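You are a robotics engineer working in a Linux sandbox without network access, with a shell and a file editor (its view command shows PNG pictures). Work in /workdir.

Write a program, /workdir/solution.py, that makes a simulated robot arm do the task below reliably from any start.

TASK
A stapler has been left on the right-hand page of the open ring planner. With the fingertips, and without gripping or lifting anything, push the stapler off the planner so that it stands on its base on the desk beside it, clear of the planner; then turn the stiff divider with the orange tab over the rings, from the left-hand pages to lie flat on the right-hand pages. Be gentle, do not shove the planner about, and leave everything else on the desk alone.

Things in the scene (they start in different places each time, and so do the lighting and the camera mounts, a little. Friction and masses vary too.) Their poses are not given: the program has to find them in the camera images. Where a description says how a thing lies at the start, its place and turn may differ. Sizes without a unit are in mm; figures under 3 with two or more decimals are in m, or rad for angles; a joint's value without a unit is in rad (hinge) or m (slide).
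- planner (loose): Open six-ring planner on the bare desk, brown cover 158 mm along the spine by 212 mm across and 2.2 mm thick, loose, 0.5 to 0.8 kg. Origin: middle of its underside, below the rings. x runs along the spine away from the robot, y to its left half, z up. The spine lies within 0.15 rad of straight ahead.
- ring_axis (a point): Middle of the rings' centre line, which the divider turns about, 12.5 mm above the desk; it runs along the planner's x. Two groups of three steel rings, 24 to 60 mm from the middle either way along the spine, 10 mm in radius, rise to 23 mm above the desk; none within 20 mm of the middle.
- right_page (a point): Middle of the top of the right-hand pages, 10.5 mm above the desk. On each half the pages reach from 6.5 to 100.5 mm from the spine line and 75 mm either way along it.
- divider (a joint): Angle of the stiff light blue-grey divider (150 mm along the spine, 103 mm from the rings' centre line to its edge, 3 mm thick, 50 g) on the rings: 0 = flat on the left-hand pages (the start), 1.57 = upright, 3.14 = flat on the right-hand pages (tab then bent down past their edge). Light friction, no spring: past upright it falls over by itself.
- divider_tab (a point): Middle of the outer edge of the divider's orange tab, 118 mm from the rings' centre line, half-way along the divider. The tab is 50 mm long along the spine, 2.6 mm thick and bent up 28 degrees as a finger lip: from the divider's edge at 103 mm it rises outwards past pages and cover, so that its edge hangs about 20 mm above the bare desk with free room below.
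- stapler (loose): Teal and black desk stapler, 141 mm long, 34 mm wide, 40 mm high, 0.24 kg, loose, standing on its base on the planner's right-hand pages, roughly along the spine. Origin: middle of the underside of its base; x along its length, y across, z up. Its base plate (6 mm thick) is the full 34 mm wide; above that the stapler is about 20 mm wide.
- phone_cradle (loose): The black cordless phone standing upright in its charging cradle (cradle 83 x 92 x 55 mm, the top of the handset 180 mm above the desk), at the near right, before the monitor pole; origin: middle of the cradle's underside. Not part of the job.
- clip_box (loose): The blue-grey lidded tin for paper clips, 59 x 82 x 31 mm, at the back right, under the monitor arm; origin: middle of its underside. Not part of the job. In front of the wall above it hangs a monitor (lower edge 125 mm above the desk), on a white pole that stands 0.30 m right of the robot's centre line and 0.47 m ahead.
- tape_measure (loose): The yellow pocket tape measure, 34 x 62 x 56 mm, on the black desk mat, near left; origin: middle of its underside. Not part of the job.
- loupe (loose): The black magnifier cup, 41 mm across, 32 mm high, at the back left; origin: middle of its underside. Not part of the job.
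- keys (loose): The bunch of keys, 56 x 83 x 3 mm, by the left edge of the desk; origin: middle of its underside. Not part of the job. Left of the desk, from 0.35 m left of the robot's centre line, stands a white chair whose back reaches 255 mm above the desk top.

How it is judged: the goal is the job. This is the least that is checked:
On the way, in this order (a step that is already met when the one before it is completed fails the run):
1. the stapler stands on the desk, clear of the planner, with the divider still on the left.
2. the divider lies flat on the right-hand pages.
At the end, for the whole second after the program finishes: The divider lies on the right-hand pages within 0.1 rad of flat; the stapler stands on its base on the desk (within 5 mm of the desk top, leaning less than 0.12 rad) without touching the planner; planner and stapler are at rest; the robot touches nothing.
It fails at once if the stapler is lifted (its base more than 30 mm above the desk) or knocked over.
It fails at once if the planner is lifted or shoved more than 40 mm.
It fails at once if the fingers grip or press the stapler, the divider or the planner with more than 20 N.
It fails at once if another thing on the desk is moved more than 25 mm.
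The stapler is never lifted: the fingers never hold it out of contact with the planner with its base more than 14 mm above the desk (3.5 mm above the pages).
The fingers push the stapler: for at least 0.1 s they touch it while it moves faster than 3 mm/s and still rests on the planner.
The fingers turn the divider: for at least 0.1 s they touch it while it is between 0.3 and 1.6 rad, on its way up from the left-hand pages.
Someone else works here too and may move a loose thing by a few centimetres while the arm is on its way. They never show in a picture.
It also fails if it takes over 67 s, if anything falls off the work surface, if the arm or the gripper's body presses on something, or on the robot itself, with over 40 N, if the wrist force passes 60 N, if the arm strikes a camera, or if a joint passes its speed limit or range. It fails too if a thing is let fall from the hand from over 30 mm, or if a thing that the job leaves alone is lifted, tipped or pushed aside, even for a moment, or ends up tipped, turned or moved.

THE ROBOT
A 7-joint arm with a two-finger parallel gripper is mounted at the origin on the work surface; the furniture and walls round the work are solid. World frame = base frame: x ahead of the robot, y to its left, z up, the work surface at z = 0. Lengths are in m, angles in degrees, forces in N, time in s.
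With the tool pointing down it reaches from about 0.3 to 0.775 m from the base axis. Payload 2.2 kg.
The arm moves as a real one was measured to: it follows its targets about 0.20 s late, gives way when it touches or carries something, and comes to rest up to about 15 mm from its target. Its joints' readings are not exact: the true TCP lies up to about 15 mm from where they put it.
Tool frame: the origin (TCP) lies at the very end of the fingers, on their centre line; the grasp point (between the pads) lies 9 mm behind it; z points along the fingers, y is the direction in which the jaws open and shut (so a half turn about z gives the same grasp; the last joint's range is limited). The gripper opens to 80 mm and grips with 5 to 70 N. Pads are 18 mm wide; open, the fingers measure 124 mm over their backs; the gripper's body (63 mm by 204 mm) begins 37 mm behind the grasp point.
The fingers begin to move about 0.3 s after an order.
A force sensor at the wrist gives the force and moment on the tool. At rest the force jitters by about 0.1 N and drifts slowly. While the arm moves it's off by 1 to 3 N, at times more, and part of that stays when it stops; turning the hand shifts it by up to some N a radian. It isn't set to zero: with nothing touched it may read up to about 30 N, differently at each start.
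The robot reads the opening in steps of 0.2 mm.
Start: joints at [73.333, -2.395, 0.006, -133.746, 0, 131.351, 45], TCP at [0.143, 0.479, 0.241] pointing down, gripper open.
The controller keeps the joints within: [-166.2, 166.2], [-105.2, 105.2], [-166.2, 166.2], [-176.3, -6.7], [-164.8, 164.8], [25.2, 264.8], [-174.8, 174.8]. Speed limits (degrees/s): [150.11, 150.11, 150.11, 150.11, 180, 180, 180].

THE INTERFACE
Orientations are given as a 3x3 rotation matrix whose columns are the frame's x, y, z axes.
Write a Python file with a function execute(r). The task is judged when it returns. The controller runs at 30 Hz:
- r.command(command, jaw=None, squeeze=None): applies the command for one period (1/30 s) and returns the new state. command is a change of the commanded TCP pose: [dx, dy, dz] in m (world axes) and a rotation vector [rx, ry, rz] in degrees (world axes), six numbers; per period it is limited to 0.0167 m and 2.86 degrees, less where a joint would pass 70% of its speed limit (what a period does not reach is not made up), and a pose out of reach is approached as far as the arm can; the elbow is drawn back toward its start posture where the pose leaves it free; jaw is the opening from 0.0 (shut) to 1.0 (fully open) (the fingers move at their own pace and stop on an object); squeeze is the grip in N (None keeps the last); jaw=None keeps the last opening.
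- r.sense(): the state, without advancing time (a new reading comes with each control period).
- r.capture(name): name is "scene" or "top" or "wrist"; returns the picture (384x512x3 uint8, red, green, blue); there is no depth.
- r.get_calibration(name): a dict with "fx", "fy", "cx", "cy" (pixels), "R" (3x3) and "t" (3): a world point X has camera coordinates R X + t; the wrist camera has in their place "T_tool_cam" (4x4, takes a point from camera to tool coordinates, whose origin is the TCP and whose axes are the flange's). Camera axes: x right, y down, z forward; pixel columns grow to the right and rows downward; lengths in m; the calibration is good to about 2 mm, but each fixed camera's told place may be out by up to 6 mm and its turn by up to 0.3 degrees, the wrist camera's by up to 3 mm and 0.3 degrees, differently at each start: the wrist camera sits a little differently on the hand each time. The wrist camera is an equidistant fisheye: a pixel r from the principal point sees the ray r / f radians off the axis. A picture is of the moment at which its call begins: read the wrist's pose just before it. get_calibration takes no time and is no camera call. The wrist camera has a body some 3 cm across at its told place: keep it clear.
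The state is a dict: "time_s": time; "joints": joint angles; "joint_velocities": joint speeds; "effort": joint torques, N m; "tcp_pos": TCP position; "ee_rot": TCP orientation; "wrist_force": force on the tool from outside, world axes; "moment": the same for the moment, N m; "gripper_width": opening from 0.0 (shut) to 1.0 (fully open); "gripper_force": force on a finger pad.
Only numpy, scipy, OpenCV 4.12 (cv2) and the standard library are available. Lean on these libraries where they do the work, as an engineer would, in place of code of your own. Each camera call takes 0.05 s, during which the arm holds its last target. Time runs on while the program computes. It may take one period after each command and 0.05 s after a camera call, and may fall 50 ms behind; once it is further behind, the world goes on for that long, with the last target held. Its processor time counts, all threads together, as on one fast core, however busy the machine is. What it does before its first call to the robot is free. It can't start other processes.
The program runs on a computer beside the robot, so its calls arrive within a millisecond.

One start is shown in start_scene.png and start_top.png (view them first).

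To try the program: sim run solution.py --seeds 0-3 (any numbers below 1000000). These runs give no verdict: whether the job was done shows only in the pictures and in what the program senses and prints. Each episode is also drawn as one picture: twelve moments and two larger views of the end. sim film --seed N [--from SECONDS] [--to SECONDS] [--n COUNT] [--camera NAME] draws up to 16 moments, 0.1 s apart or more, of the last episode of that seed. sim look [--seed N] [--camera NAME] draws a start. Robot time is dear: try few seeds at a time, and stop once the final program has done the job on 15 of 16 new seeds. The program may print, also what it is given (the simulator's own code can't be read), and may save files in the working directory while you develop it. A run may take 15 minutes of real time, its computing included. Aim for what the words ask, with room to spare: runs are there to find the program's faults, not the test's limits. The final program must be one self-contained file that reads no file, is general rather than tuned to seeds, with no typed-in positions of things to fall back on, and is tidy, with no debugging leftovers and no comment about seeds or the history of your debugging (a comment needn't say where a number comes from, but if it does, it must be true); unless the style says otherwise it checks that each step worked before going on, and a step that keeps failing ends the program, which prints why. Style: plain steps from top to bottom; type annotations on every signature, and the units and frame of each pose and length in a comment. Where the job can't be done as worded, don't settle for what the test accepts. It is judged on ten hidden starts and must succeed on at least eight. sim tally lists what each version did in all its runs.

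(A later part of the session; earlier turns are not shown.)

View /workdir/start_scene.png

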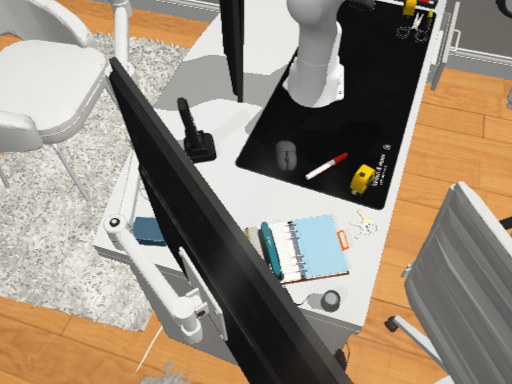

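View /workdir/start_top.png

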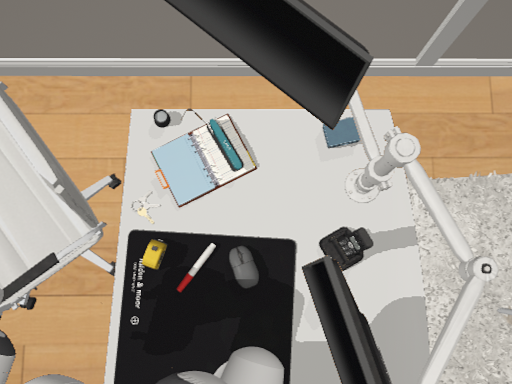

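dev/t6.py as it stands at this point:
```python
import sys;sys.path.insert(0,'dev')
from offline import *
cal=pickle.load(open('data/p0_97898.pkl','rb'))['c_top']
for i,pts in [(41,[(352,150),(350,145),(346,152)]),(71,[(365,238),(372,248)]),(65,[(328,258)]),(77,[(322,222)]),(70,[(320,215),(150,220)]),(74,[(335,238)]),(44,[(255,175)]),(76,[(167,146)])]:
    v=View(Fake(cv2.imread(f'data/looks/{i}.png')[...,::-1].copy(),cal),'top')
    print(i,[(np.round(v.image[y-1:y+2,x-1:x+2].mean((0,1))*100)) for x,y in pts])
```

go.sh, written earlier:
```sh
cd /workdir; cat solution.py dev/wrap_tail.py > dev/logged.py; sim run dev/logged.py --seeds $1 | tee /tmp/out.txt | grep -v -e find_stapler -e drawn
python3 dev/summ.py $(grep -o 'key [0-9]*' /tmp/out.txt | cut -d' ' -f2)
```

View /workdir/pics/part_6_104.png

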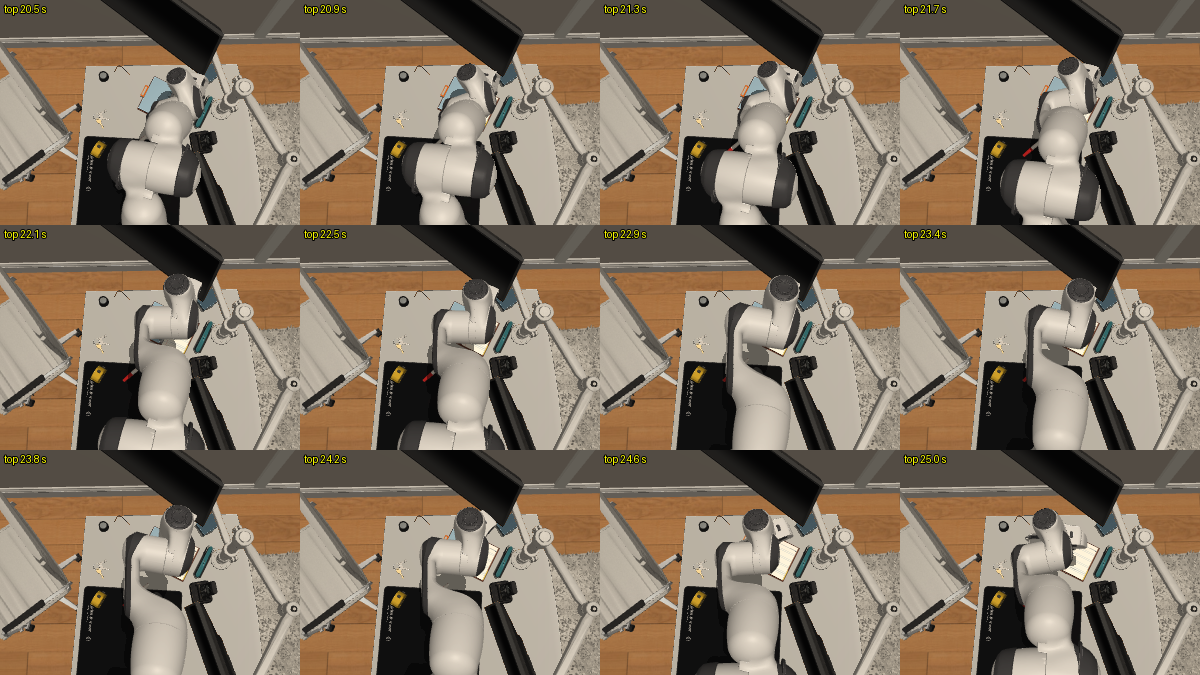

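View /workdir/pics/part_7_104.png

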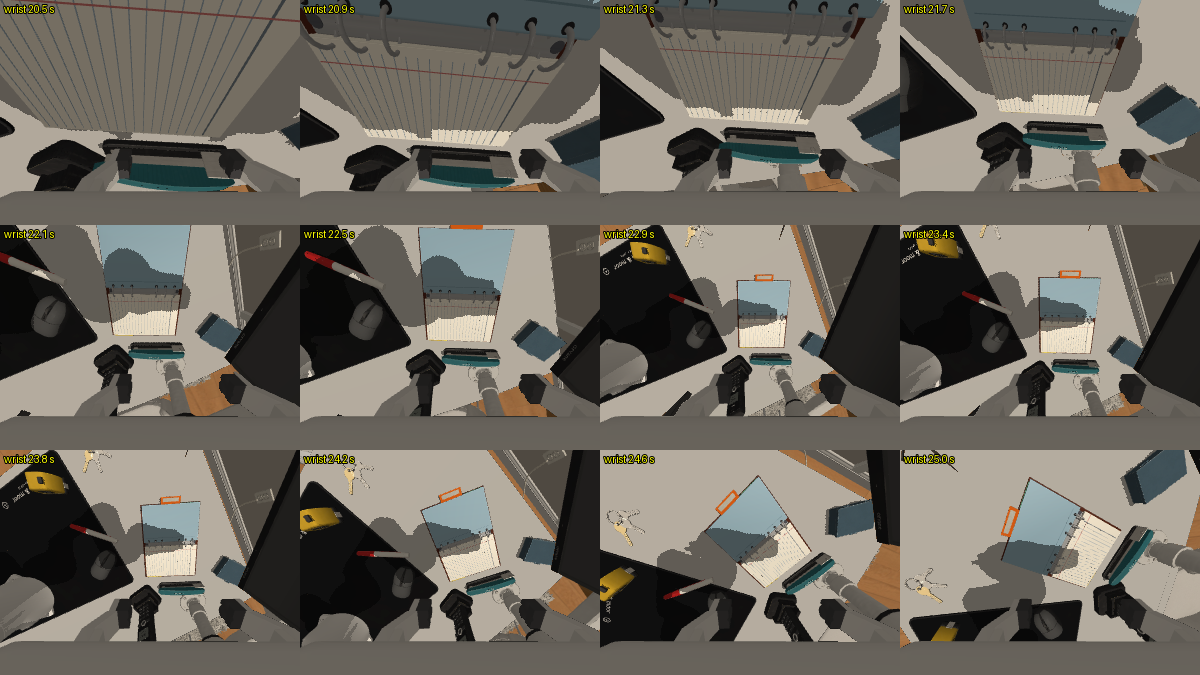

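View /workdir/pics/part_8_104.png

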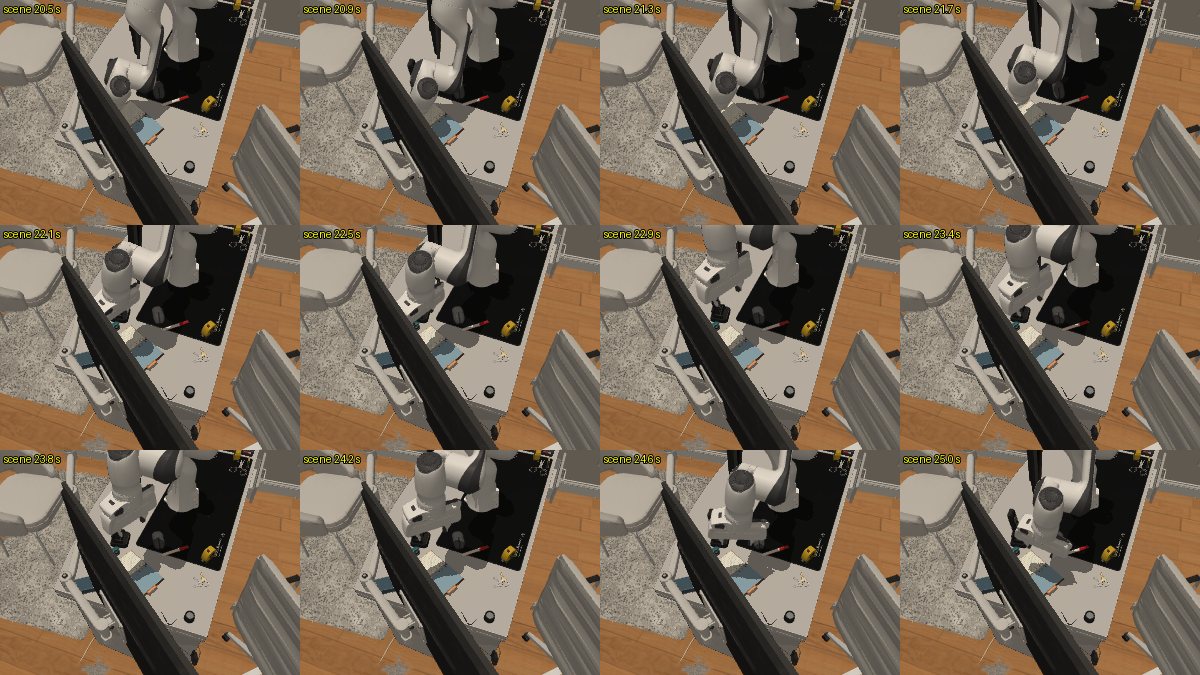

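```bash
cd /workdir && cat dev/go.sh; cat dev/logged.py | tail -60; cat dev/t5.py; cat dev/show.py; ls data | head -40; sim look --seed 104 --camera top
```

```text
cd /workdir; cat solution.py dev/wrap_tail.py > dev/logged.py; sim run dev/logged.py --seeds $1 | tee /tmp/out.txt | grep -v -e find_stapler -e drawn
python3 dev/summ.py $(grep -o 'key [0-9]*' /tmp/out.txt | cut -d' ' -f2)
        clutter = Clutter(View(r, "top"))
        planner = compose(clutter.stapler, [0, DIVIDER_MIDDLE_Y, -PAGE_TOP_Z, 0])  # the stapler is on the right half
        position, rotation = arm.pose()
        arm.move([(position + [0.06, -0.12, 0.06], rotation), overview(planner, 0.02, 0.245)], 0.2)

        planner = clear_planner(arm, planner, clutter)
        gap = turn_page(arm, planner, clutter)
        if gap < 0:
            raise StepFailed("the divider is over, but the stapler does not look clear of it")
        print(f"Done: the divider lies on the right, the stapler stands {1000 * gap:.0f} mm clear.")
    except StepFailed as failure:
        print(f"Stopped: {failure}.")

# ---- dev logging
import pickle as _pk, time as _tm, traceback as _tb
np.set_printoptions(suppress=True,precision=1,linewidth=170)
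_L={'log':[],'shots':[],'ev':[]}
class _R:
    def __init__(s,r): s.r=r
    def sense(s): return s.r.sense()
    def get_calibration(s,n): return s.r.get_calibration(n)
    def capture(s,n):
        st=s.r.sense(); im=s.r.capture(n); _L['shots'].append(dict(name=n,state=st,im=im,cal=s.r.get_calibration(n))); return im
    def command(s,c,jaw=None):
        st=s.r.command(c,jaw=jaw); _L['log'].append((st,_L['arm'].targets[0][0],_L['arm'].targets[0][1].as_matrix(),np.array(c))); return st
def _fmt(p): return np.r_[np.array(p[:3])*1e3,np.degrees(p[3])]
def _wrap(name,show):
    f=globals()[name]
    def g(*a,**k):
        t=_tm.process_time(); o=f(*a,**k); _L['ev'].append((name,_L['arm'].state['time_s'],o if name!='turning_path' else None,[x.copy() for x in a if isinstance(x,np.ndarray)]))
        m=show(o,a)
        if m is not None: print('%5.1f %s'%(_L['arm'].state['time_s'],name),m)
        return o
    globals()[name]=g
_wrap('locate',lambda o,a:f'planner {_fmt(o[0])} stapler rel {_fmt(relative(*o))} gap {1e3*landing_gap(relative(*o)):.1f}')
_wrap('find_planner',lambda o,a:f'{_fmt(o)}')
_wrap('turning_path',lambda o,a:None if a[2]==TAB_EDGE_Y else f'reached {a[2]*1e3:.1f}')
_wrap('find_stapler',lambda o,a:f'{_fmt(o)}')
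_wrap('plan_push',lambda o,a:f'{_fmt(o[0][1]),_fmt(o[0][-1])} grip {o[1]} shift {a[3].shift*1e3} top-vs-wrist {(a[3].stapler-compose(a[1],a[2]))[:2]*1e3} desk {1e3*a[3].desk_room(np.vstack([place(compose(a[1],p),STAPLER_OUTLINE) for p in o[0][1:]])):.0f} hand {1e3*a[3].hand_room([pushing_hand(a[1],p,o[1]) for p in o[0]]):.0f} arm {[round(1e3*a[3].forearm_room(a[0].forearm(pushing_hand(a[1],p,o[1])))) for p in o[0][-2:]]}')
_wrap('plan_turn',lambda o,a:f'{o}')
_wrap('push_stapler',lambda o,a:'')
_wrap('turn_divider',lambda o,a:'')
_t=Arm.touch
def _touch(s,e):
    o=_t(s,e); print('%5.1f touch %.1f'%(s.state['time_s'],o*1e3)); _L['ev'].append(('touch',s.state['time_s'],o,[e[0]])); return o
Arm.touch=_touch
_i=Arm.__init__
def _init(s,r): _L['arm']=s; _i(s,r)
Arm.__init__=_init
_ex=execute
def execute(r):
    k=int(abs(r.sense()['wrist_force'][0])*1e5)%100000
    rr=_R(r)
    try: _ex(rr)
    except Exception: _tb.print_exc(file=__import__('sys').stdout)
    a=_L['arm']; _L['end']=a.state['time_s']
    try: a.move([(np.array([0.40,0.12,0.33]),a.targets[-1][1]),(np.array([0.18,0.42,0.33]),Rotation.from_euler('xz',[np.pi,1.0]))],0.25)
    except StepFailed: pass
    rr.capture('top'); _L.pop('arm'); print('key',k)
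    _pk.dump(_L,open(f'data/r_{k}.pkl','wb'))
import sys;sys.path.insert(0,'dev')
from offline import *
cal=pickle.load(open('data/p0_97898.pkl','rb'))['c_top']
arm=Arm(Fake(None,None,pickle.load(open('data/r_49919.pkl','rb'))['shots'][1]['state']))
ims=[]
for i in range(40,88):
    im=cv2.imread(f'data/looks/{i}.png')[...,::-1].copy();v=View(Fake(im,cal),'top');o=im.copy()
    try:
        c=Clutter(v);o[c.to_things<0]=o[c.to_things<0]//2+np.array([0,0,127],np.uint8);o[c.to_tall_things<0]=(255,0,0)
        try:
            pl=compose(find_divider(v,0),[0,-0.0545,-DIVIDER_TOP_Z,0]);st=relative(pl,c.stapler);assert -.08<st[1]<-.05
        except (StepFailed,AssertionError): pl=compose(c.stapler,[0,.065,-.0105,0]);st=relative(pl,c.stapler)
        route,g=plan_push(arm,pl,st,c);sw=np.vstack([place(compose(pl,p),STAPLER_OUTLINE) for p in route[1:]])
        rm=min(c.desk_room(sw),c.hand_room([pushing_hand(pl,p,g) for p in route]),*[c.forearm_room(arm.forearm(pushing_hand(pl,p,g))) for p in route[-2:]])
        x=plan_turn(pl,c);tr=c.hand_room([jaws_across(pl,x,.128,0)]+turning_path(pl,x,.118))
        if rm<.015 or tr<.02:print(i,fmt(pl),'push room %.0f turn room %.0f'%(rm*1e3,tr*1e3))
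        for p in v.project(place(compose(pl,route[-1]),STAPLER_OUTLINE)): cv2.circle(o,tuple(p.round().astype(int)),1,(0,160,0))
    except StepFailed as e: print(i,fmt(pl),e)
    cv2.putText(o,str(i),(125,110),0,0.6,(255,255,0),2);ims.append(o[90:290,120:390])
cv2.imwrite('/tmp/m.png',np.vstack([np.hstack(ims[i:i+6]) for i in range(0,48,6)])[...,::-1])
from offline import *
import sys
L=pickle.load(open(f'data/r_{sys.argv[1]}.pkl','rb'))
ims=[s['im'] for s in L['shots']]
while len(ims)%3: ims.append(ims[0]*0)
cv2.imwrite('/tmp/w.png',np.vstack([np.hstack(ims[i:i+3]) for i in range(0,len(ims),3)])[...,::-1])
if len(sys.argv)>2:
    t0,t1,k=map(float,sys.argv[2:5]);pl=[e[2][0] for e in L['ev'] if e[0]=='locate'][0];R=Rotation.from_euler('z',-pl[3])
    f0=None
    for i,(s,p,Rm,c) in enumerate(L['log']):
        if t0<s['time_s']<t1 and i%int(k)==0:
            f=np.mean([x[0]['wrist_force'] for x in L['log'][i-2:i+1]],0)
            if f0 is None:f0=f
            print('%.2f'%s['time_s'],R.apply(s['tcp_pos']-pl[:3])*1e3,'err',R.apply(s['tcp_pos']-p)*1e3,'rot',Rotation.from_matrix(s['ee_rot']@Rm.T).as_rotvec(degrees=True),'F',R.apply(f-f0),s['joints'].round())
looks
p0_20878.pkl
p0_57457.pkl
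p0_68727.pkl
p0_97898.pkl
p1.pkl
r_13522.pkl
r_21394.pkl
r_33516.pkl
r_39395.pkl
r_40158.pkl
r_42776.pkl
r_49919.pkl
r_54537.pkl
r_55397.pkl
r_6355.pkl
r_65468.pkl
r_66373.pkl
r_68727.pkl
r_96104.pkl
r_9775.pkl
r_98750.pkl
picture: /workdir/pics/look_75.png
```

```bash
cd /workdir && cat dev/offline.py; python3 -c "
import cv2
im=cv2.imread('pics/look_75.png');print(im.shape)
cv2.imwrite('/tmp/a.png',cv2.resize(im[:260,120:440],None,fx=3.5,fy=3.5,interpolation=cv2.INTER_CUBIC))"
```

View /tmp/a.png

```text
import sys; sys.path.insert(0,'/workdir')
import pickle,glob,cv2,numpy as np,time
import solution as S
from solution import *
np.set_printoptions(suppress=True,precision=1,linewidth=170)
class Fake:
    def __init__(s,im,cal,state=None): s.im,s.cal,s.state=im,cal,state
    def sense(s): return s.state
    def get_calibration(s,n): return s.cal
    def capture(s,n): return s.im
def fmt(p): return np.r_[np.array(p[:3])*1e3,np.degrees(p[3])]
def view(sh): return View(Fake(sh['im'],sh['cal'],sh['state']),sh['name'])
(384, 512, 3)
```

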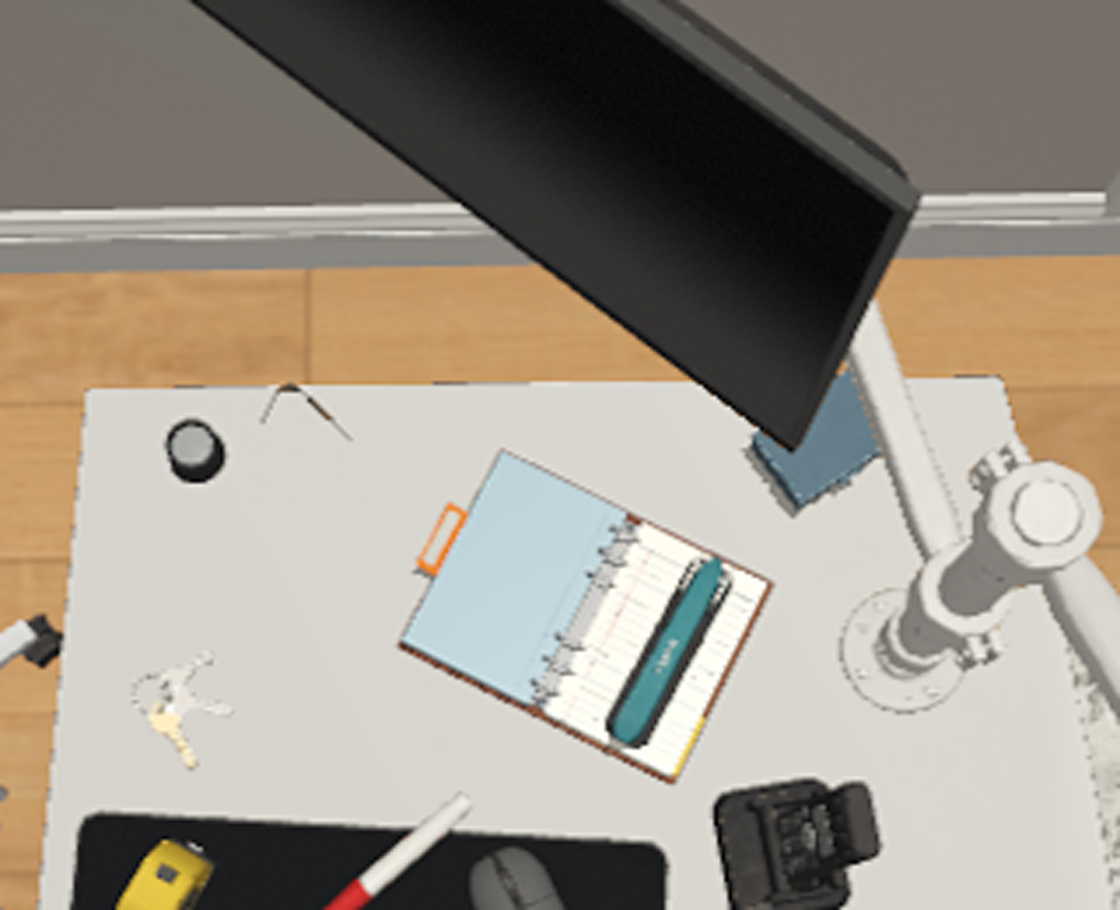

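```bash
cd /workdir && cp pics/look_75.png data/looks/104.png && cat > dev/t6.py <<'EOF'
import sys;sys.path.insert(0,'dev')
from offline import *
cal=pickle.load(open('data/p0_97898.pkl','rb'))['c_top']
arm=Arm(Fake(None,None,pickle.load(open('data/r_49919.pkl','rb'))['shots'][1]['state']))
im=cv2.imread('data/looks/104.png')[...,::-1].copy();v=View(Fake(im,cal),'top')
P=lambda x,y:np.array([x/3.5+120,y/3.5])
print(v.origin,v.lift(P(793,450),.125)*1e3,v.lift(P(190,0),.125)*1e3,[v.lift(P(905,207),z)*1e3 for z in (.42,.46,.5)], 'pole',v.lift(P(903,650),0)*1e3)
c=Clutter(v)
pl=compose(find_divider(v,0),[0,-0.0545,-DIVIDER_TOP_Z,0]);st=relative(pl,c.stapler);print(fmt(pl),fmt(st))
route,g=plan_push(arm,pl,st,c);print([fmt(r) for r in route],g)
print([c.hand_room([pushing_hand(pl,p,g)]) for p in route])
a=pushing_hand(pl,route[-1],g,.015,.0185);ax=a[1].apply([0,0,1]);a=(a[0]+ax*(.07-a[0][2])/ax[2],a[1])
b=overview(pl,-.02,.255);s=Slerp([0,1],Rotation.concatenate([a[1],b[1]]))
for u in np.linspace(0,1,11):
    p=(a[0]+(b[0]-a[0])*u,s(u));print(u.round(1),p[0]*1e3,round(c.hand_room([p])*1e3),(p[1].apply([[0,.103,-.046],[0,-.103,-.046]])+p[0]).ravel()*1e3,round(1e3*c.forearm_room(arm.forearm(p))))
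EOF
python3 dev/t6.py
```

```text
[ 0.3 -0.   1.4] [ 583.6 -220.7  125. ] [898.5 170.3 125. ] [array([ 628.5, -232.4,  420. ]), array([ 612.5, -223.3,  460. ]), array([ 596.5, -214.1,  500. ])] pole [ 472.7 -312.5    0. ]
[500.8 -89.7   0.  -28. ] [ -1.7 -63.2  10.5  -0.5]
[array([ -1.7, -63.2,  10.5,  -0.5]), array([ 11.1, -94.5,   0. ,  17. ]), array([  25.5, -118.5,    0. ,   17. ]), array([  37.7, -142. ,    0. ,   10. ])] 0.0
[0.04403042236576571, 0.025029330948489394, 0.0015653470967418712, 0.003001853354133672]
0.0 [ 482.5 -173.2   70. ] 12 [ 587.1 -179.7  111.7  387.4 -129.   111.7] 37
0.1 [ 482.  -164.8   88.5] 16 [ 585.7 -175.5  131.5  387.3 -120.1  130.5] 31
0.2 [ 481.5 -156.5  107. ] 20 [ 584.2 -171.4  151.1  387.2 -111.3  149.4] 28
0.3 [ 480.9 -148.1  125.5] 23 [ 582.6 -167.3  170.5  387.1 -102.4  168.2] 29
0.4 [ 480.4 -139.8  144. ] 27 [ 580.8 -163.1  189.7  387.   -93.6  187.1] 33
0.5 [ 479.9 -131.4  162.5] 32 [ 579.  -159.   208.8  386.9  -84.8  206. ] 40
0.6 [ 479.4 -123.   181. ] 36 [ 577.  -154.9  227.6  386.8  -76.   225. ] 48
0.7 [ 478.8 -114.7  199.5] 40 [ 575.  -150.7  246.2  386.7  -67.2  244. ] 57
0.8 [ 478.3 -106.3  218. ] 45 [ 572.8 -146.5  264.7  386.6  -58.5  263. ] 56
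0.9 [477.8 -97.9 236.5] 49 [ 570.5 -142.3  282.9  386.5  -49.8  282. ] 53
1.0 [477.3 -89.6 255. ] 54 [ 568.2 -138.   301.   386.4  -41.2  301. ] 50
```

```bash
cd /workdir && bash dev/go.sh 104; K=$(grep -o 'key [0-9]*' /tmp/out.txt | cut -d' ' -f2); cd dev; cd ..; PYTHONPATH=dev python3 dev/show.py $K 20.3 23.6 2
```

```text
seed 104: ran (47.42 s, 0.57 s of it while the program computed)
  peaks (forces smoothed over 0.04 s; joint_speed as a share of its limit): {'wrist_N': 23.54, 'joint_speed': 0.44}
  printed:
      4.4 find_planner [508.4 -95.5   6.7 -27.6]
      4.4 locate planner [508.4 -95.5   6.7 -27.6] stapler rel [ -2.7 -63.7  10.5  -2.5] gap -74.2
      4.4 plan_push (array([  9.3, -94.5,   0. ,  17. ]), array([  34.1, -143.6,    0. ,    0. ])) grip 0.0 shift [-14.  20.   0.] top-vs-wrist [-15.4  19.5] desk 8 hand 2 arm [43, 45]
     10.2 touch -1.3
     20.7 push_stapler 
    Push 2 broken off: the hand met an unexpected resistance.
    Push 3 broken off: the hand met an unexpected resistance.
     23.4 find_planner [507.5 -98.1   6.4 -27.6]
     23.4 locate planner [507.5 -98.1   6.4 -27.6] stapler rel [  30.  -147.8    0.    -1.1] gap 10.1
     26.2 find_planner [509.  -88.    4.4 -26.9]
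     26.2 plan_turn 0.0
     30.2 touch 0.4
     35.5 turning_path reached 117.0
     41.5 turn_divider 
    Done: the divider lies on the right, the stapler stands 11 mm clear.
    key 95798
1 run
95798 forearm 26 @20s T 42.9  push_stapler horiz 12.3 z -5.6..2.1; turn_divider horiz 2.2 z -0.5..1.4; planner moved mm [ 0 -1] (0.82) q4 -153 q5 -42 q6 158
Traceback (most recent call last):
  File "/workdir/dev/show.py", line 1, in <module>
    from offline import *
  File "/workdir/dev/offline.py", line 2, in <module>
    import pickle,glob,cv2,numpy as np,time
ModuleNotFoundError: No module named 'cv2'
```

```bash
cd /workdir && python3 dev/show.py 95798 10.5 23.6 3
```

```text
10.60 [ -3.9 -29.1  12.9] err [-0.1  1.  -2.6] rot [-0.  -0.1 -0.1] F [0. 0. 0.] [   9.   31.  -17. -127.  -27.  145.   -1.]
10.70 [ -3.7 -29.2  12.9] err [-0.2  1.6 -4.3] rot [-0.  -0.1 -0.1] F [-0.3  0.5 -0.2] [   9.   31.  -17. -127.  -27.  145.   -1.]
10.80 [ -3.3 -29.3  13.1] err [ 0.1  1.8 -4.9] rot [-0.1 -0.1 -0.1] F [ 0.1  0.7 -1.1] [   9.   31.  -17. -127.  -27.  145.   -1.]
10.90 [ -2.4 -29.7  13.6] err [ 1.1  1.4 -4.4] rot [-0.1 -0.2 -0.2] F [ 1.1  0.6 -3. ] [   9.   31.  -17. -127.  -27.  145.   -1.]
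11.00 [ -1.5 -30.6  14.4] err [ 2.   0.5 -3.6] rot [-0.1 -0.3 -0.3] F [ 1.8  0.6 -3. ] [   9.   31.  -17. -127.  -27.  145.   -1.]
11.10 [ -0.7 -31.   15.5] err [ 2.8  0.1 -2.5] rot [-0.1 -0.4 -0.3] F [ 0.9  0.5 -3.4] [   9.   31.  -17. -127.  -27.  145.   -1.]
11.20 [ -0.1 -30.7  16.6] err [ 3.4  0.4 -1.4] rot [-0.1 -0.5 -0.2] F [ 1.1  0.8 -3.5] [   9.   31.  -17. -127.  -27.  145.   -1.]
11.30 [  0.3 -30.5  17.3] err [ 3.7  0.6 -0.8] rot [-0.1 -0.6 -0.1] F [ 1.5  0.7 -3.4] [   9.   31.  -17. -127.  -27.  145.   -1.]
11.40 [ -0.2 -31.   17.4] err [ 3.3  0.2 -0.6] rot [-0.1 -0.4 -0.1] F [ 1.2  0.7 -3.5] [   9.   31.  -17. -127.  -27.  145.   -1.]
11.50 [ -1.4 -31.7  17.2] err [ 2.1 -0.3 -0.8] rot [-0.1 -0.2 -0. ] F [ 1.1  0.8 -3.3] [   9.   31.  -17. -127.  -27.  145.   -1.]
11.60 [ -2.5 -32.2  17. ] err [ 0.9 -0.4 -1. ] rot [-0.1 -0.  -0. ] F [ 1.   1.  -3.5] [   9.   31.  -17. -127.  -27.  145.   -1.]
11.70 [ -3.2 -32.4  17.3] err [ 0.3 -0.  -0.7] rot [-0.1 -0.  -0. ] F [ 1.   0.8 -3.4] [   9.   30.  -17. -127.  -27.  145.   -1.]
11.80 [ -3.4 -32.3  17.9] err [ 0.1  0.7 -0.1] rot [-0. -0.  0.] F [ 0.8  1.  -3.4] [   9.   30.  -17. -128.  -27.  145.   -2.]
11.90 [ -3.4 -32.5  18.4] err [-0.   1.4  0.4] rot [ 0.  -0.1  0. ] F [ 0.9  1.1 -3.3] [   8.   30.  -17. -128.  -27.  145.   -2.]
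12.00 [ -3.6 -33.6  18.5] err [-0.2  1.3  0.5] rot [-0.   0.   0.1] F [ 0.6  0.9 -3.2] [   8.   30.  -17. -128.  -27.  145.   -2.]
12.10 [ -3.7 -35.6  18.3] err [-0.4  0.3  0.3] rot [-0.1  0.2 -0.1] F [ 0.4  0.6 -3.2] [   8.   30.  -17. -128.  -28.  145.   -2.]
12.20 [ -3.7 -37.   18.5] err [-0.6  0.1  0.5] rot [-0.2  0.4 -0.3] F [ 1.2  1.5 -3.8] [   8.   30.  -17. -128.  -28.  145.   -2.]
12.30 [ -3.8 -38.   18.4] err [-0.8  0.5  0.4] rot [-0.3  0.5 -0.4] F [ 1.3  1.7 -3.9] [   8.   30.  -17. -128.  -29.  145.   -2.]
12.40 [ -3.5 -38.8  18.2] err [-0.7  1.1  0.2] rot [-0.2  0.3 -0.2] F [ 1.1  1.5 -2.8] [   8.   30.  -17. -128.  -29.  146.   -3.]
12.50 [ -3.1 -40.6  18.1] err [-0.5  0.9  0. ] rot [-0.1  0.1 -0.1] F [ 0.7  2.  -2.8] [   8.   30.  -17. -129.  -30.  147.   -3.]
12.60 [ -2.7 -43.   18.1] err [-0.3  0.1  0.1] rot [ 0.   0.1 -0.1] F [ 0.6  1.9 -3.2] [   8.   30.  -17. -129.  -31.  148.   -4.]
12.70 [ -2.4 -45.6  18.1] err [-0.2 -0.7  0.1] rot [ 0.   0.1 -0.1] F [ 0.8  1.5 -3.7] [   7.   29.  -17. -130.  -32.  148.   -4.]
12.80 [ -2.  -47.5  18.1] err [-0.1 -0.8  0.1] rot [-0.   0.1 -0.1] F [ 0.5  1.9 -3.4] [   7.   29.  -18. -130.  -32.  149.   -5.]
12.90 [ -1.8 -48.7  18.1] err [-0.1 -0.2  0. ] rot [-0.   0.  -0.1] F [ 0.6  2.  -3.3] [   7.   29.  -18. -130.  -33.  150.   -5.]
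13.00 [ -1.6 -50.1  18. ] err [-0.1  0.4  0. ] rot [-0.  0. -0.] F [ 1.   2.1 -3.2] [   7.   29.  -18. -131.  -34.  151.   -6.]
13.10 [ -1.3 -52.   18. ] err [-0.1  0.5  0. ] rot [-0. -0. -0.] F [ 1.1  1.8 -3.1] [   7.   29.  -19. -131.  -35.  151.   -6.]
13.20 [ -1.  -54.4  18. ] err [ 0.   0.3 -0. ] rot [-0. -0.  0.] F [ 0.8  1.9 -3.3] [   7.   29.  -19. -131.  -36.  152.   -7.]
13.30 [ -0.6 -56.9  18. ] err [ 0.1 -0.1 -0. ] rot [-0.  0.  0.] F [ 0.8  2.2 -3.6] [   7.   29.  -19. -132.  -37.  153.   -8.]
13.40 [ -0.3 -59.4  18. ] err [ 0.2 -0.4 -0.1] rot [-0.  0. -0.] F [ 1.   1.4 -3.3] [   7.   29.  -20. -132.  -38.  154.   -8.]
13.50 [ -0.1 -61.6  18. ] err [ 0.1 -0.4 -0.1] rot [-0.  0. -0.] F [ 0.7  1.7 -3.5] [   7.   29.  -20. -133.  -39.  155.   -9.]
13.60 [  0.2 -63.7  18. ] err [ 0.1 -0.2 -0. ] rot [ 0.  0. -0.] F [ 0.7  1.7 -3.5] [   7.   29.  -20. -133.  -40.  156.  -10.]
13.70 [  0.4 -65.9  18. ] err [ 0.  -0.1  0. ] rot [ 0. -0. -0.] F [ 0.7  2.1 -3.4] [   7.   29.  -21. -133.  -41.  156.  -10.]
13.80 [  0.7 -68.3  18.1] err [-0.2 -0.3  0.1] rot [ 0.  -0.  -0.2] F [ 0.7  1.7 -3.4] [   7.   29.  -21. -134.  -41.  157.  -11.]
13.90 [  1.4 -70.5  18.2] err [-0.8 -0.4  0.2] rot [0.1 0.  0.2] F [ 0.9  1.7 -3.5] [   7.   29.  -21. -134.  -42.  157.  -11.]
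14.00 [  2.2 -72.4  18.5] err [-1.2 -0.2  0.5] rot [0.1 0.  0.4] F [ 0.8  1.9 -3.7] [   7.   29.  -22. -134.  -42.  158.  -11.]
14.10 [  2.8 -74.2  18.8] err [-1.8 -0.   0.7] rot [0.1 0.  0.3] F [ 0.9  2.1 -2.7] [   7.   29.  -22. -134.  -42.  158.  -11.]
14.20 [  3.4 -76.1  19. ] err [-2.5  0.1  0.9] rot [ 0.1 -0.   0.2] F [ 0.5  2.2 -2.6] [   7.   29.  -22. -134.  -42.  158.  -12.]
14.30 [  4.2 -78.7  19.2] err [-2.9 -0.3  1.2] rot [0.1 0.  0.1] F [ 0.4  1.6 -2.5] [   7.   29.  -22. -134.  -42.  158.  -12.]
14.40 [  5.6 -81.5  19.8] err [-2.7 -1.1  1.8] rot [0.1 0.  0.1] F [ 0.2  1.3 -2.6] [   6.   29.  -22. -134.  -42.  158.  -12.]
14.50 [  7.5 -84.   20.6] err [-2.1 -1.5  2.6] rot [0. 0. 0.] F [ 1.1  1.3 -3.2] [   6.   29.  -22. -133.  -42.  158.  -12.]
14.60 [  9.4 -85.8  21.4] err [-1.5 -1.3  3.4] rot [ 0.  -0.   0.1] F [ 1.   1.1 -2.6] [   6.   29.  -22. -133.  -42.  158.  -13.]
14.70 [ 11.1 -87.   21.6] err [-0.9 -0.5  3.6] rot [-0.  -0.1  0.1] F [ 0.5  1.  -2.5] [   5.   29.  -22. -133.  -42.  158.  -13.]
14.80 [ 12.7 -88.4  20.7] err [-0.5  0.1  2.7] rot [-0.  -0.1  0.2] F [ 0.9  0.9 -2.7] [   5.   29.  -22. -133.  -42.  158.  -13.]
14.90 [ 14.3 -90.   19.3] err [-0.1  0.4  1.3] rot [-0.1 -0.1  0.1] F [ 1.   1.4 -2. ] [   5.   29.  -22. -132.  -42.  158.  -13.]
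15.00 [ 16.1 -91.8  18.5] err [0.5 0.5 0.5] rot [-0.  -0.2  0.2] F [ 0.1  1.8 -1.7] [   5.   30.  -22. -132.  -41.  158.  -13.]
15.10 [ 17.3 -93.4  18.1] err [0.2 0.6 0. ] rot [ 0.2 -0.4  0.6] F [-0.1  1.7 -1.3] [   5.   30.  -22. -132.  -40.  158.  -13.]
15.20 [ 18.3 -95.4  18. ] err [-0.   0.3 -0.1] rot [ 0.3 -0.6  0.6] F [ 0.3  2.1 -1.6] [   4.   30.  -22. -132.  -39.  158.  -13.]
15.30 [ 19.5 -98.1  18.1] err [-0.1 -0.9  0.1] rot [ 0.2 -0.4  0.4] F [ 0.4  1.8 -2.9] [   4.   30.  -22. -131.  -38.  157.  -13.]
15.40 [  21.2 -100.1   17.8] err [ 0.3 -1.3 -0.2] rot [ 0.  -0.1  0.3] F [ 0.6  1.7 -3.5] [   4.   30.  -22. -131.  -37.  156.  -13.]
15.50 [  22.7 -100.7   17.2] err [ 0.6 -0.4 -0.8] rot [-0.   0.1  0.4] F [ 0.8  1.7 -3.3] [   4.   31.  -22. -130.  -36.  155.  -13.]
15.60 [  23.8 -101.3   16.7] err [ 0.6  0.5 -1.3] rot [0.1 0.1 0.5] F [ 0.9  1.8 -2.9] [   4.   31.  -22. -130.  -35.  155.  -13.]
15.70 [  24.9 -102.7   16.9] err [ 0.6  0.5 -1.1] rot [0.1 0.2 0.6] F [ 0.6  2.2 -3.2] [   4.   31.  -21. -129.  -34.  154.  -13.]
15.80 [  26.2 -104.8   17.7] err [ 0.8 -0.4 -0.3] rot [0.1 0.1 0.6] F [ 0.6  1.  -3.6] [   4.   31.  -21. -129.  -33.  154.  -13.]
15.90 [  27.2 -106.9   18.6] err [ 0.9 -1.2  0.6] rot [0.1 0.1 0.4] F [ 0.9  1.1 -3.1] [   4.   31.  -21. -129.  -32.  153.  -13.]
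16.00 [  28.  -108.2   19. ] err [ 0.7 -1.3  1. ] rot [0.  0.  0.2] F [ 0.6  1.1 -3.1] [   3.   31.  -21. -128.  -32.  153.  -13.]
16.10 [  28.5 -108.5   18.6] err [ 0.3 -0.6  0.6] rot [0.  0.  0.1] F [ 0.7  1.4 -3.4] [   3.   31.  -21. -128.  -31.  152.  -12.]
16.20 [  28.9 -108.4   17.8] err [-0.   0.5 -0.2] rot [0.  0.  0.1] F [ 0.8  1.4 -3.3] [   3.   32.  -21. -128.  -31.  152.  -12.]
16.30 [  29.5 -108.7   17.3] err [-0.2  1.1 -0.8] rot [0.  0.  0.1] F [ 0.9  1.4 -3.4] [   3.   32.  -21. -127.  -30.  151.  -12.]
16.40 [  30.1 -109.8   17.2] err [-0.1  0.8 -0.8] rot [-0.   0.1  0. ] F [ 0.4  1.2 -3.5] [   3.   32.  -21. -127.  -30.  151.  -11.]
16.50 [  30.7 -111.4   17.4] err [-0.1 -0.1 -0.6] rot [-0.   0.1 -0. ] F [ 0.1  1.4 -3.5] [   3.   32.  -21. -127.  -30.  151.  -11.]
16.60 [  31.  -112.4   17.7] err [-0.3 -0.6 -0.3] rot [ 0.   0.1 -0. ] F [ 0.4  1.6 -3.7] [   3.   32.  -21. -127.  -29.  151.  -11.]
16.70 [  31.  -112.6   17.6] err [-0.6 -0.3 -0.4] rot [0.1 0.1 0. ] F [ 0.2  1.7 -4.2] [   2.   32.  -21. -127.  -29.  150.  -11.]
16.80 [  31.1 -112.5   17.4] err [-0.9  0.2 -0.6] rot [0.  0.1 0. ] F [-0.   1.8 -4.3] [   2.   32.  -21. -127.  -29.  150.  -11.]
16.90 [  31.3 -112.7   17.2] err [-0.9  0.3 -0.8] rot [ 0.   0.1 -0. ] F [ 0.1  1.7 -4.2] [   2.   32.  -21. -127.  -29.  150.  -11.]
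17.00 [  31.6 -113.1   17.2] err [-0.7 -0.  -0.8] rot [-0.   0.1 -0.1] F [ 0.1  1.6 -4. ] [   2.   32.  -21. -126.  -29.  150.  -11.]
17.10 [  31.7 -113.3   17.2] err [-0.5 -0.3 -0.8] rot [ 0.   0.1 -0.1] F [-0.1  1.9 -4.4] [   2.   32.  -20. -126.  -29.  150.  -11.]
17.20 [  31.8 -113.3   17.2] err [-0.5 -0.3 -0.8] rot [ 0.   0.1 -0.2] F [-0.4  1.8 -4.2] [   2.   32.  -20. -126.  -29.  150.  -11.]
17.30 [  31.8 -113.3   17.2] err [-0.4 -0.2 -0.8] rot [ 0.   0.1 -0.2] F [-0.5  1.6 -4.3] [   2.   32.  -20. -126.  -29.  150.  -11.]
17.40 [  31.8 -113.2   17.2] err [-0.4 -0.4 -0.8] rot [ 0.   0.1 -0.2] F [-0.6  1.2 -4.5] [   2.   32.  -20. -126.  -29.  150.  -11.]
17.50 [  31.8 -113.    17.2] err [-0.3 -1.2 -0.8] rot [ 0.   0.1 -0.2] F [-0.5  0.6 -4.8] [   2.   32.  -20. -126.  -29.  150.  -11.]
17.60 [  31.8 -112.7   17.2] err [-0.2 -2.6 -0.8] rot [ 0.   0.  -0.3] F [-0.3 -0.2 -5.1] [   2.   32.  -20. -126.  -29.  150.  -11.]
17.70 [  31.7 -112.2   17.2] err [-0.2 -4.2 -0.8] rot [-0.   0.1 -0.4] F [-0.1 -1.8 -5.7] [   2.   32.  -20. -126.  -29.  150.  -10.]
17.80 [  31.4 -111.5   17.2] err [-0.3 -5.7 -0.8] rot [-0.1  0.1 -0.6] F [-0.4 -3.4 -6. ] [   2.   32.  -20. -126.  -29.  150.  -10.]
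17.90 [  31.  -109.    16.9] err [-0.6 -5.4 -1.1] rot [ 0.   0.1 -0.6] F [-1.5 -3.2 -5.8] [   2.   32.  -20. -126.  -29.  149.  -10.]
18.00 [  29.8 -103.1   15.9] err [-1.7 -1.3 -2.1] rot [ 0.3  0.2 -0.1] F [-2.2 -2.  -5.5] [   2.   32.  -19. -126.  -29.  149.  -10.]
18.10 [ 29.4 -98.4  15.7] err [-2.   2.1 -2.4] rot [0.4 0.2 0.2] F [-1.6 -1.1 -5.8] [   2.   32.  -19. -126.  -29.  149.  -10.]
18.20 [ 30.  -95.   16.2] err [-1.4  5.  -1.8] rot [0.3 0.2 0.4] F [-3.3  0.7 -6.4] [   3.   32.  -19. -126.  -29.  149.  -10.]
18.30 [ 30.3 -93.6  16.5] err [-1.1  6.4 -1.5] rot [0.3 0.1 0.5] F [-3.5  2.1 -6. ] [   3.   32.  -19. -126.  -29.  149.  -10.]
18.40 [ 30.3 -93.5  16.5] err [-1.   6.5 -1.5] rot [0.3 0.1 0.5] F [-4.   3.7 -5.8] [   3.   32.  -19. -126.  -29.  149.  -10.]
18.50 [ 30.3 -93.6  16.5] err [-1.   6.5 -1.5] rot [0.3 0.1 0.5] F [-4.1  4.2 -5.8] [   3.   32.  -19. -126.  -29.  149.  -10.]
18.60 [ 30.3 -94.   16.6] err [-1.1  6.3 -1.4] rot [0.3 0.1 0.5] F [-5.   5.1 -6.6] [   3.   32.  -19. -126.  -29.  149.  -10.]
18.70 [ 30.2 -94.9  16.7] err [-1.3  6.2 -1.3] rot [0.2 0.2 0.4] F [-6.2  6.5 -7. ] [   3.   32.  -19. -126.  -29.  149.  -10.]
18.80 [ 30.  -96.   16.7] err [-1.5  6.3 -1.3] rot [0.1 0.3 0.3] F [-7.6  7.1 -7.6] [   3.   32.  -19. -126.  -29.  149.  -10.]
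18.90 [ 29.6 -98.2  16.6] err [-2.1  5.5 -1.5] rot [0.1 0.4 0.1] F [-8.4  8.3 -7.4] [   3.   32.  -19. -126.  -29.  149.  -10.]
19.00 [  29.  -101.9   16.3] err [-2.7  3.6 -1.7] rot [ 0.   0.5 -0.2] F [-7.   6.6 -8.6] [   3.   32.  -19. -126.  -29.  149.  -10.]
19.10 [  31.1 -112.1   17.8] err [-0.7 -4.9 -0.2] rot [-0.3  0.4 -1.1] F [-5.2  3.4 -9. ] [   2.   32.  -20. -126.  -29.  149.  -10.]
19.20 [  32.4 -117.4   18.4] err [ 0.4 -8.4  0.3] rot [-0.4  0.2 -1.3] F [-10.3   4.3  -5.1] [   2.   32.  -20. -126.  -29.  149.  -10.]
19.30 [  32.6 -117.6   18.2] err [ 0.5 -6.8  0.2] rot [-0.4  0.1 -1.2] F [-9.   0.6 -4.5] [   1.   32.  -20. -126.  -29.  149.  -10.]
19.40 [  32.6 -117.5   18.2] err [ 0.4 -5.2  0.2] rot [-0.4  0.1 -1.2] F [-8.7 -0.6 -4.8] [   1.   32.  -20. -126.  -29.  149.  -10.]
19.50 [  32.8 -117.4   18.1] err [ 0.6 -3.8  0.1] rot [-0.4 -0.  -1.1] F [-7.9 -1.  -5.4] [   1.   32.  -20. -126.  -29.  149.  -10.]
19.60 [  33.2 -117.4   18. ] err [ 0.8 -2.9  0. ] rot [-0.3 -0.1 -0.9] F [-7.3 -0.9 -5.6] [   1.   32.  -20. -126.  -30.  150.  -10.]
19.70 [  33.4 -117.6   18. ] err [ 1.  -2.6 -0.1] rot [-0.3 -0.1 -0.6] F [-7.4 -1.  -4.6] [   1.   32.  -20. -126.  -30.  150.  -10.]
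19.80 [  33.4 -117.8   18. ] err [ 1.  -2.7  0. ] rot [-0.2 -0.1 -0.4] F [-7.2 -1.6 -4.7] [   1.   32.  -20. -126.  -30.  150.  -10.]
19.90 [  33.4 -117.8   18.1] err [ 1.  -2.8  0.1] rot [-0.2 -0.1 -0.3] F [-6.7 -2.  -4.9] [   1.   32.  -20. -126.  -30.  150.  -10.]
20.00 [  33.4 -117.6   18.1] err [ 1.  -2.6  0.1] rot [-0.1 -0.1 -0.2] F [-6.5 -2.6 -5.1] [   1.   32.  -20. -126.  -30.  150.  -10.]
20.10 [  33.4 -117.4   18.2] err [ 1.  -2.4  0.2] rot [-0.1 -0.1 -0.2] F [-6.2 -3.2 -5.1] [   1.   32.  -20. -126.  -30.  150.  -10.]
20.20 [  33.4 -116.9   18.2] err [ 1.  -2.6  0. ] rot [-0.1 -0.1 -0.1] F [-4.5 -4.  -5.5] [   1.   32.  -20. -126.  -30.  150.  -10.]
20.30 [  33.1 -115.4   18. ] err [ 1.  -4.3 -0.8] rot [-0.  -0.1 -0. ] F [-2.5 -4.3 -6.7] [   1.   32.  -20. -126.  -30.  150.  -10.]
20.40 [  32.6 -112.6   17.5] err [ 0.8 -5.9 -2.2] rot [ 0.1 -0.1  0.2] F [-3.2 -6.3 -7.6] [   1.   32.  -20. -126.  -30.  150.  -10.]
20.50 [  32.4 -111.7   17.3] err [ 0.8 -9.1 -3.1] rot [ 0.2 -0.   0.3] F [-3.2 -8.9 -7.5] [   1.   32.  -20. -126.  -30.  150.  -10.]
20.60 [  31.7 -110.1   17.7] err [ 0.3 -9.9 -3.3] rot [0.2 0.1 0.3] F [-3.7 -8.1 -8.5] [   1.   32.  -19. -126.  -30.  150.  -10.]
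20.70 [  29.2 -102.7   17.6] err [-2.2 -2.6 -3.4] rot [0.4 0.4 0.6] F [-6.6 -7.  -8.5] [   2.   32.  -19. -126.  -30.  149.  -10.]
20.80 [ 30.  -90.2  20. ] err [-1.4  9.8 -1. ] rot [ 0.4 -0.1  1.4] F [-3.  -0.1 -7.1] [   2.   31.  -18. -126.  -30.  149.  -10.]
20.90 [ 31.  -81.   24.4] err [-0.4 18.4  2. ] rot [ 0.3 -0.4  1.9] F [-5.4  2.9 -7.7] [   3.   31.  -18. -126.  -30.  148.   -9.]
21.00 [ 30.2 -78.6  29. ] err [-0.9 17.9  0.3] rot [ 0.1 -0.   1.9] F [-7.2  6.3 -9.3] [   4.   30.  -18. -126.  -30.  147.   -9.]
21.10 [ 28.5 -81.   32.3] err [-2.3 11.  -5.9] rot [-0.2  0.6  1.5] F [-9.6  7.2 -9.1] [   4.   30.  -18. -126.  -30.  146.   -9.]
21.20 [ 26.1 -83.5  37.9] err [ -4.4   3.4 -11.3] rot [-0.3  1.1  0.7] F [-12.6   6.1 -11.9] [   3.   29.  -18. -126.  -29.  145.   -9.]
21.30 [ 23.5 -84.3  46.6] err [ -6.6  -2.1 -12.8] rot [-0.2  1.3 -0.3] F [-15.2   5.6 -13.9] [   3.   28.  -18. -127.  -29.  143.   -9.]
21.40 [ 21.6 -82.5  57.7] err [-8.4 -3.9 -9.4] rot [-0.   1.2 -1. ] F [-18.    3.8 -15.4] [   3.   26.  -18. -127.  -28.  142.   -9.]
21.50 [ 21.4 -79.   69.1] err [-8.4 -1.8 -0.9] rot [ 0.2  0.6 -1.2] F [-21.3   2.5 -12.2] [   3.   24.  -17. -128.  -28.  141.   -9.]
21.60 [ 22.4 -75.   79.5] err [-6.5  1.2  6.6] rot [ 0.2  0.  -1.1] F [-20.7   2.3 -11. ] [   3.   23.  -17. -128.  -28.  141.  -10.]
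21.70 [ 23.1 -71.9  86.3] err [-3.3  1.4  5.1] rot [-0.  -0.1 -0.7] F [-19.4   1.7 -11.3] [   3.   22.  -17. -128.  -27.  141.  -11.]
21.80 [ 23.2 -69.   91.7] err [ 0.9 -0.3 -2.2] rot [-0.3  0.2 -0.4] F [-17.5   1.8 -11. ] [   2.   21.  -16. -128.  -26.  141.  -12.]
21.90 [ 23.6 -64.1 101.7] err [ 6.3 -1.2 -8.3] rot [-0.4  0.3 -0.3] F [-14.5   2.6 -11.2] [   2.   19.  -15. -129.  -24.  140.  -14.]
22.00 [ 24.5 -56.8 121.9] err [13.  -0.5 -6.6] rot [-0.6 -0.1 -0.3] F [-11.9   2.6 -10. ] [   1.   16.  -14. -129.  -21.  139.  -16.]
22.10 [ 25.9 -48.4 153.4] err [20.8  0.6  4.7] rot [-0.9 -1.1 -0.4] F [-4.6  1.3 -7.1] [   0.   12.  -13. -129.  -18.  138.  -18.]
22.20 [ 25.7 -42.1 190.5] err [-0.2  6.4 37.1] rot [ 2.3 -2.6 -0.4] F [ 2.4  0.2 -1.3] [  -0.    7.  -12. -130.  -15.  136.  -21.]
22.30 [ 23.8 -41.9 215.5] err [-1.8  6.4 61.5] rot [ 3.1 -4.3 -0.4] F [1.6 1.5 1.5] [  -1.    4.  -12. -130.  -14.  134.  -22.]
22.40 [ 15.  -45.4 208.3] err [-6.8 -2.5 -8.5] rot [ 0.2  1.1 -0.1] F [1.5 1.  1.9] [  -2.    3.  -12. -132.  -14.  134.  -22.]
22.50 [  6.6 -45.6 187. ] err [-15.3  -2.7 -29.8] rot [0.7 2.6 0.1] F [-0.2  0.  -4.8] [  -2.    5.  -11. -133.  -14.  136.  -22.]
22.60 [  5.9 -40.2 182.3] err [-11.3  -0.2 -39.8] rot [ 0.5  2.5 -0. ] F [ 0.1 -0.4 -7.3] [  -2.    5.  -10. -133.  -12.  136.  -22.]
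22.70 [ 11.1 -30.6 201.8] err [  5.1   2.2 -33.3] rot [-0.4  0.7 -0.1] F [ 2.1  0.3 -5.7] [  -3.    4.  -10. -132.  -10.  135.  -23.]
22.80 [  8.8 -21.9 238.6] err [ 16.8   2.1 -12.7] rot [-1.  -0.3 -0.4] F [ 2.3 -0.  -4.7] [  -3.   -0.   -9. -131.   -7.  131.  -25.]
22.90 [ -6.7 -15.5 276.3] err [13.8  0.5 10.4] rot [-0.7 -0.6 -0.4] F [ 1.9  0.5 -1.2] [  -3.   -5.   -9. -130.   -4.  126.  -26.]
23.00 [-26.2 -12.1 297.9] err [ 1.6 -0.7 23.6] rot [-0.  -0.9 -0. ] F [ 1.4 -0.3  1.2] [  -3.  -10.   -8. -132.   -2.  123.  -27.]
23.10 [-42.1 -12.1 294.7] err [-13.7  -1.1  19.7] rot [ 0.8 -0.7  0.2] F [ 1.2  0.1 -0.6] [  -3.  -12.   -8. -135.   -1.  123.  -28.]
23.20 [-48.  -12.8 277.8] err [-19.6  -1.8   2.8] rot [0.9 0.2 0.3] F [ 0.7  0.3 -1.9] [  -3.  -11.   -8. -136.   -1.  125.  -28.]
23.30 [-42.5 -12.6 263.3] err [-14.1  -1.6 -11.7] rot [0.7 0.6 0.2] F [ 0.7 -0.3 -3.2] [  -3.   -9.   -8. -136.   -1.  127.  -28.]
23.45 [-27.  -11.  261.6] err [  1.4   0.  -13.4] rot [ 0.3  0.3 -0.2] F [ 1.4 -0.1 -4.6] [  -3.   -6.   -7. -134.   -1.  127.  -28.]
23.55 [-19.2  -9.2 270. ] err [ 9.2  1.8 -5. ] rot [ 0.  -0.6 -0.2] F [ 2.6  1.  -3. ] [  -4.   -6.   -7. -133.   -1.  127.  -28.]
```

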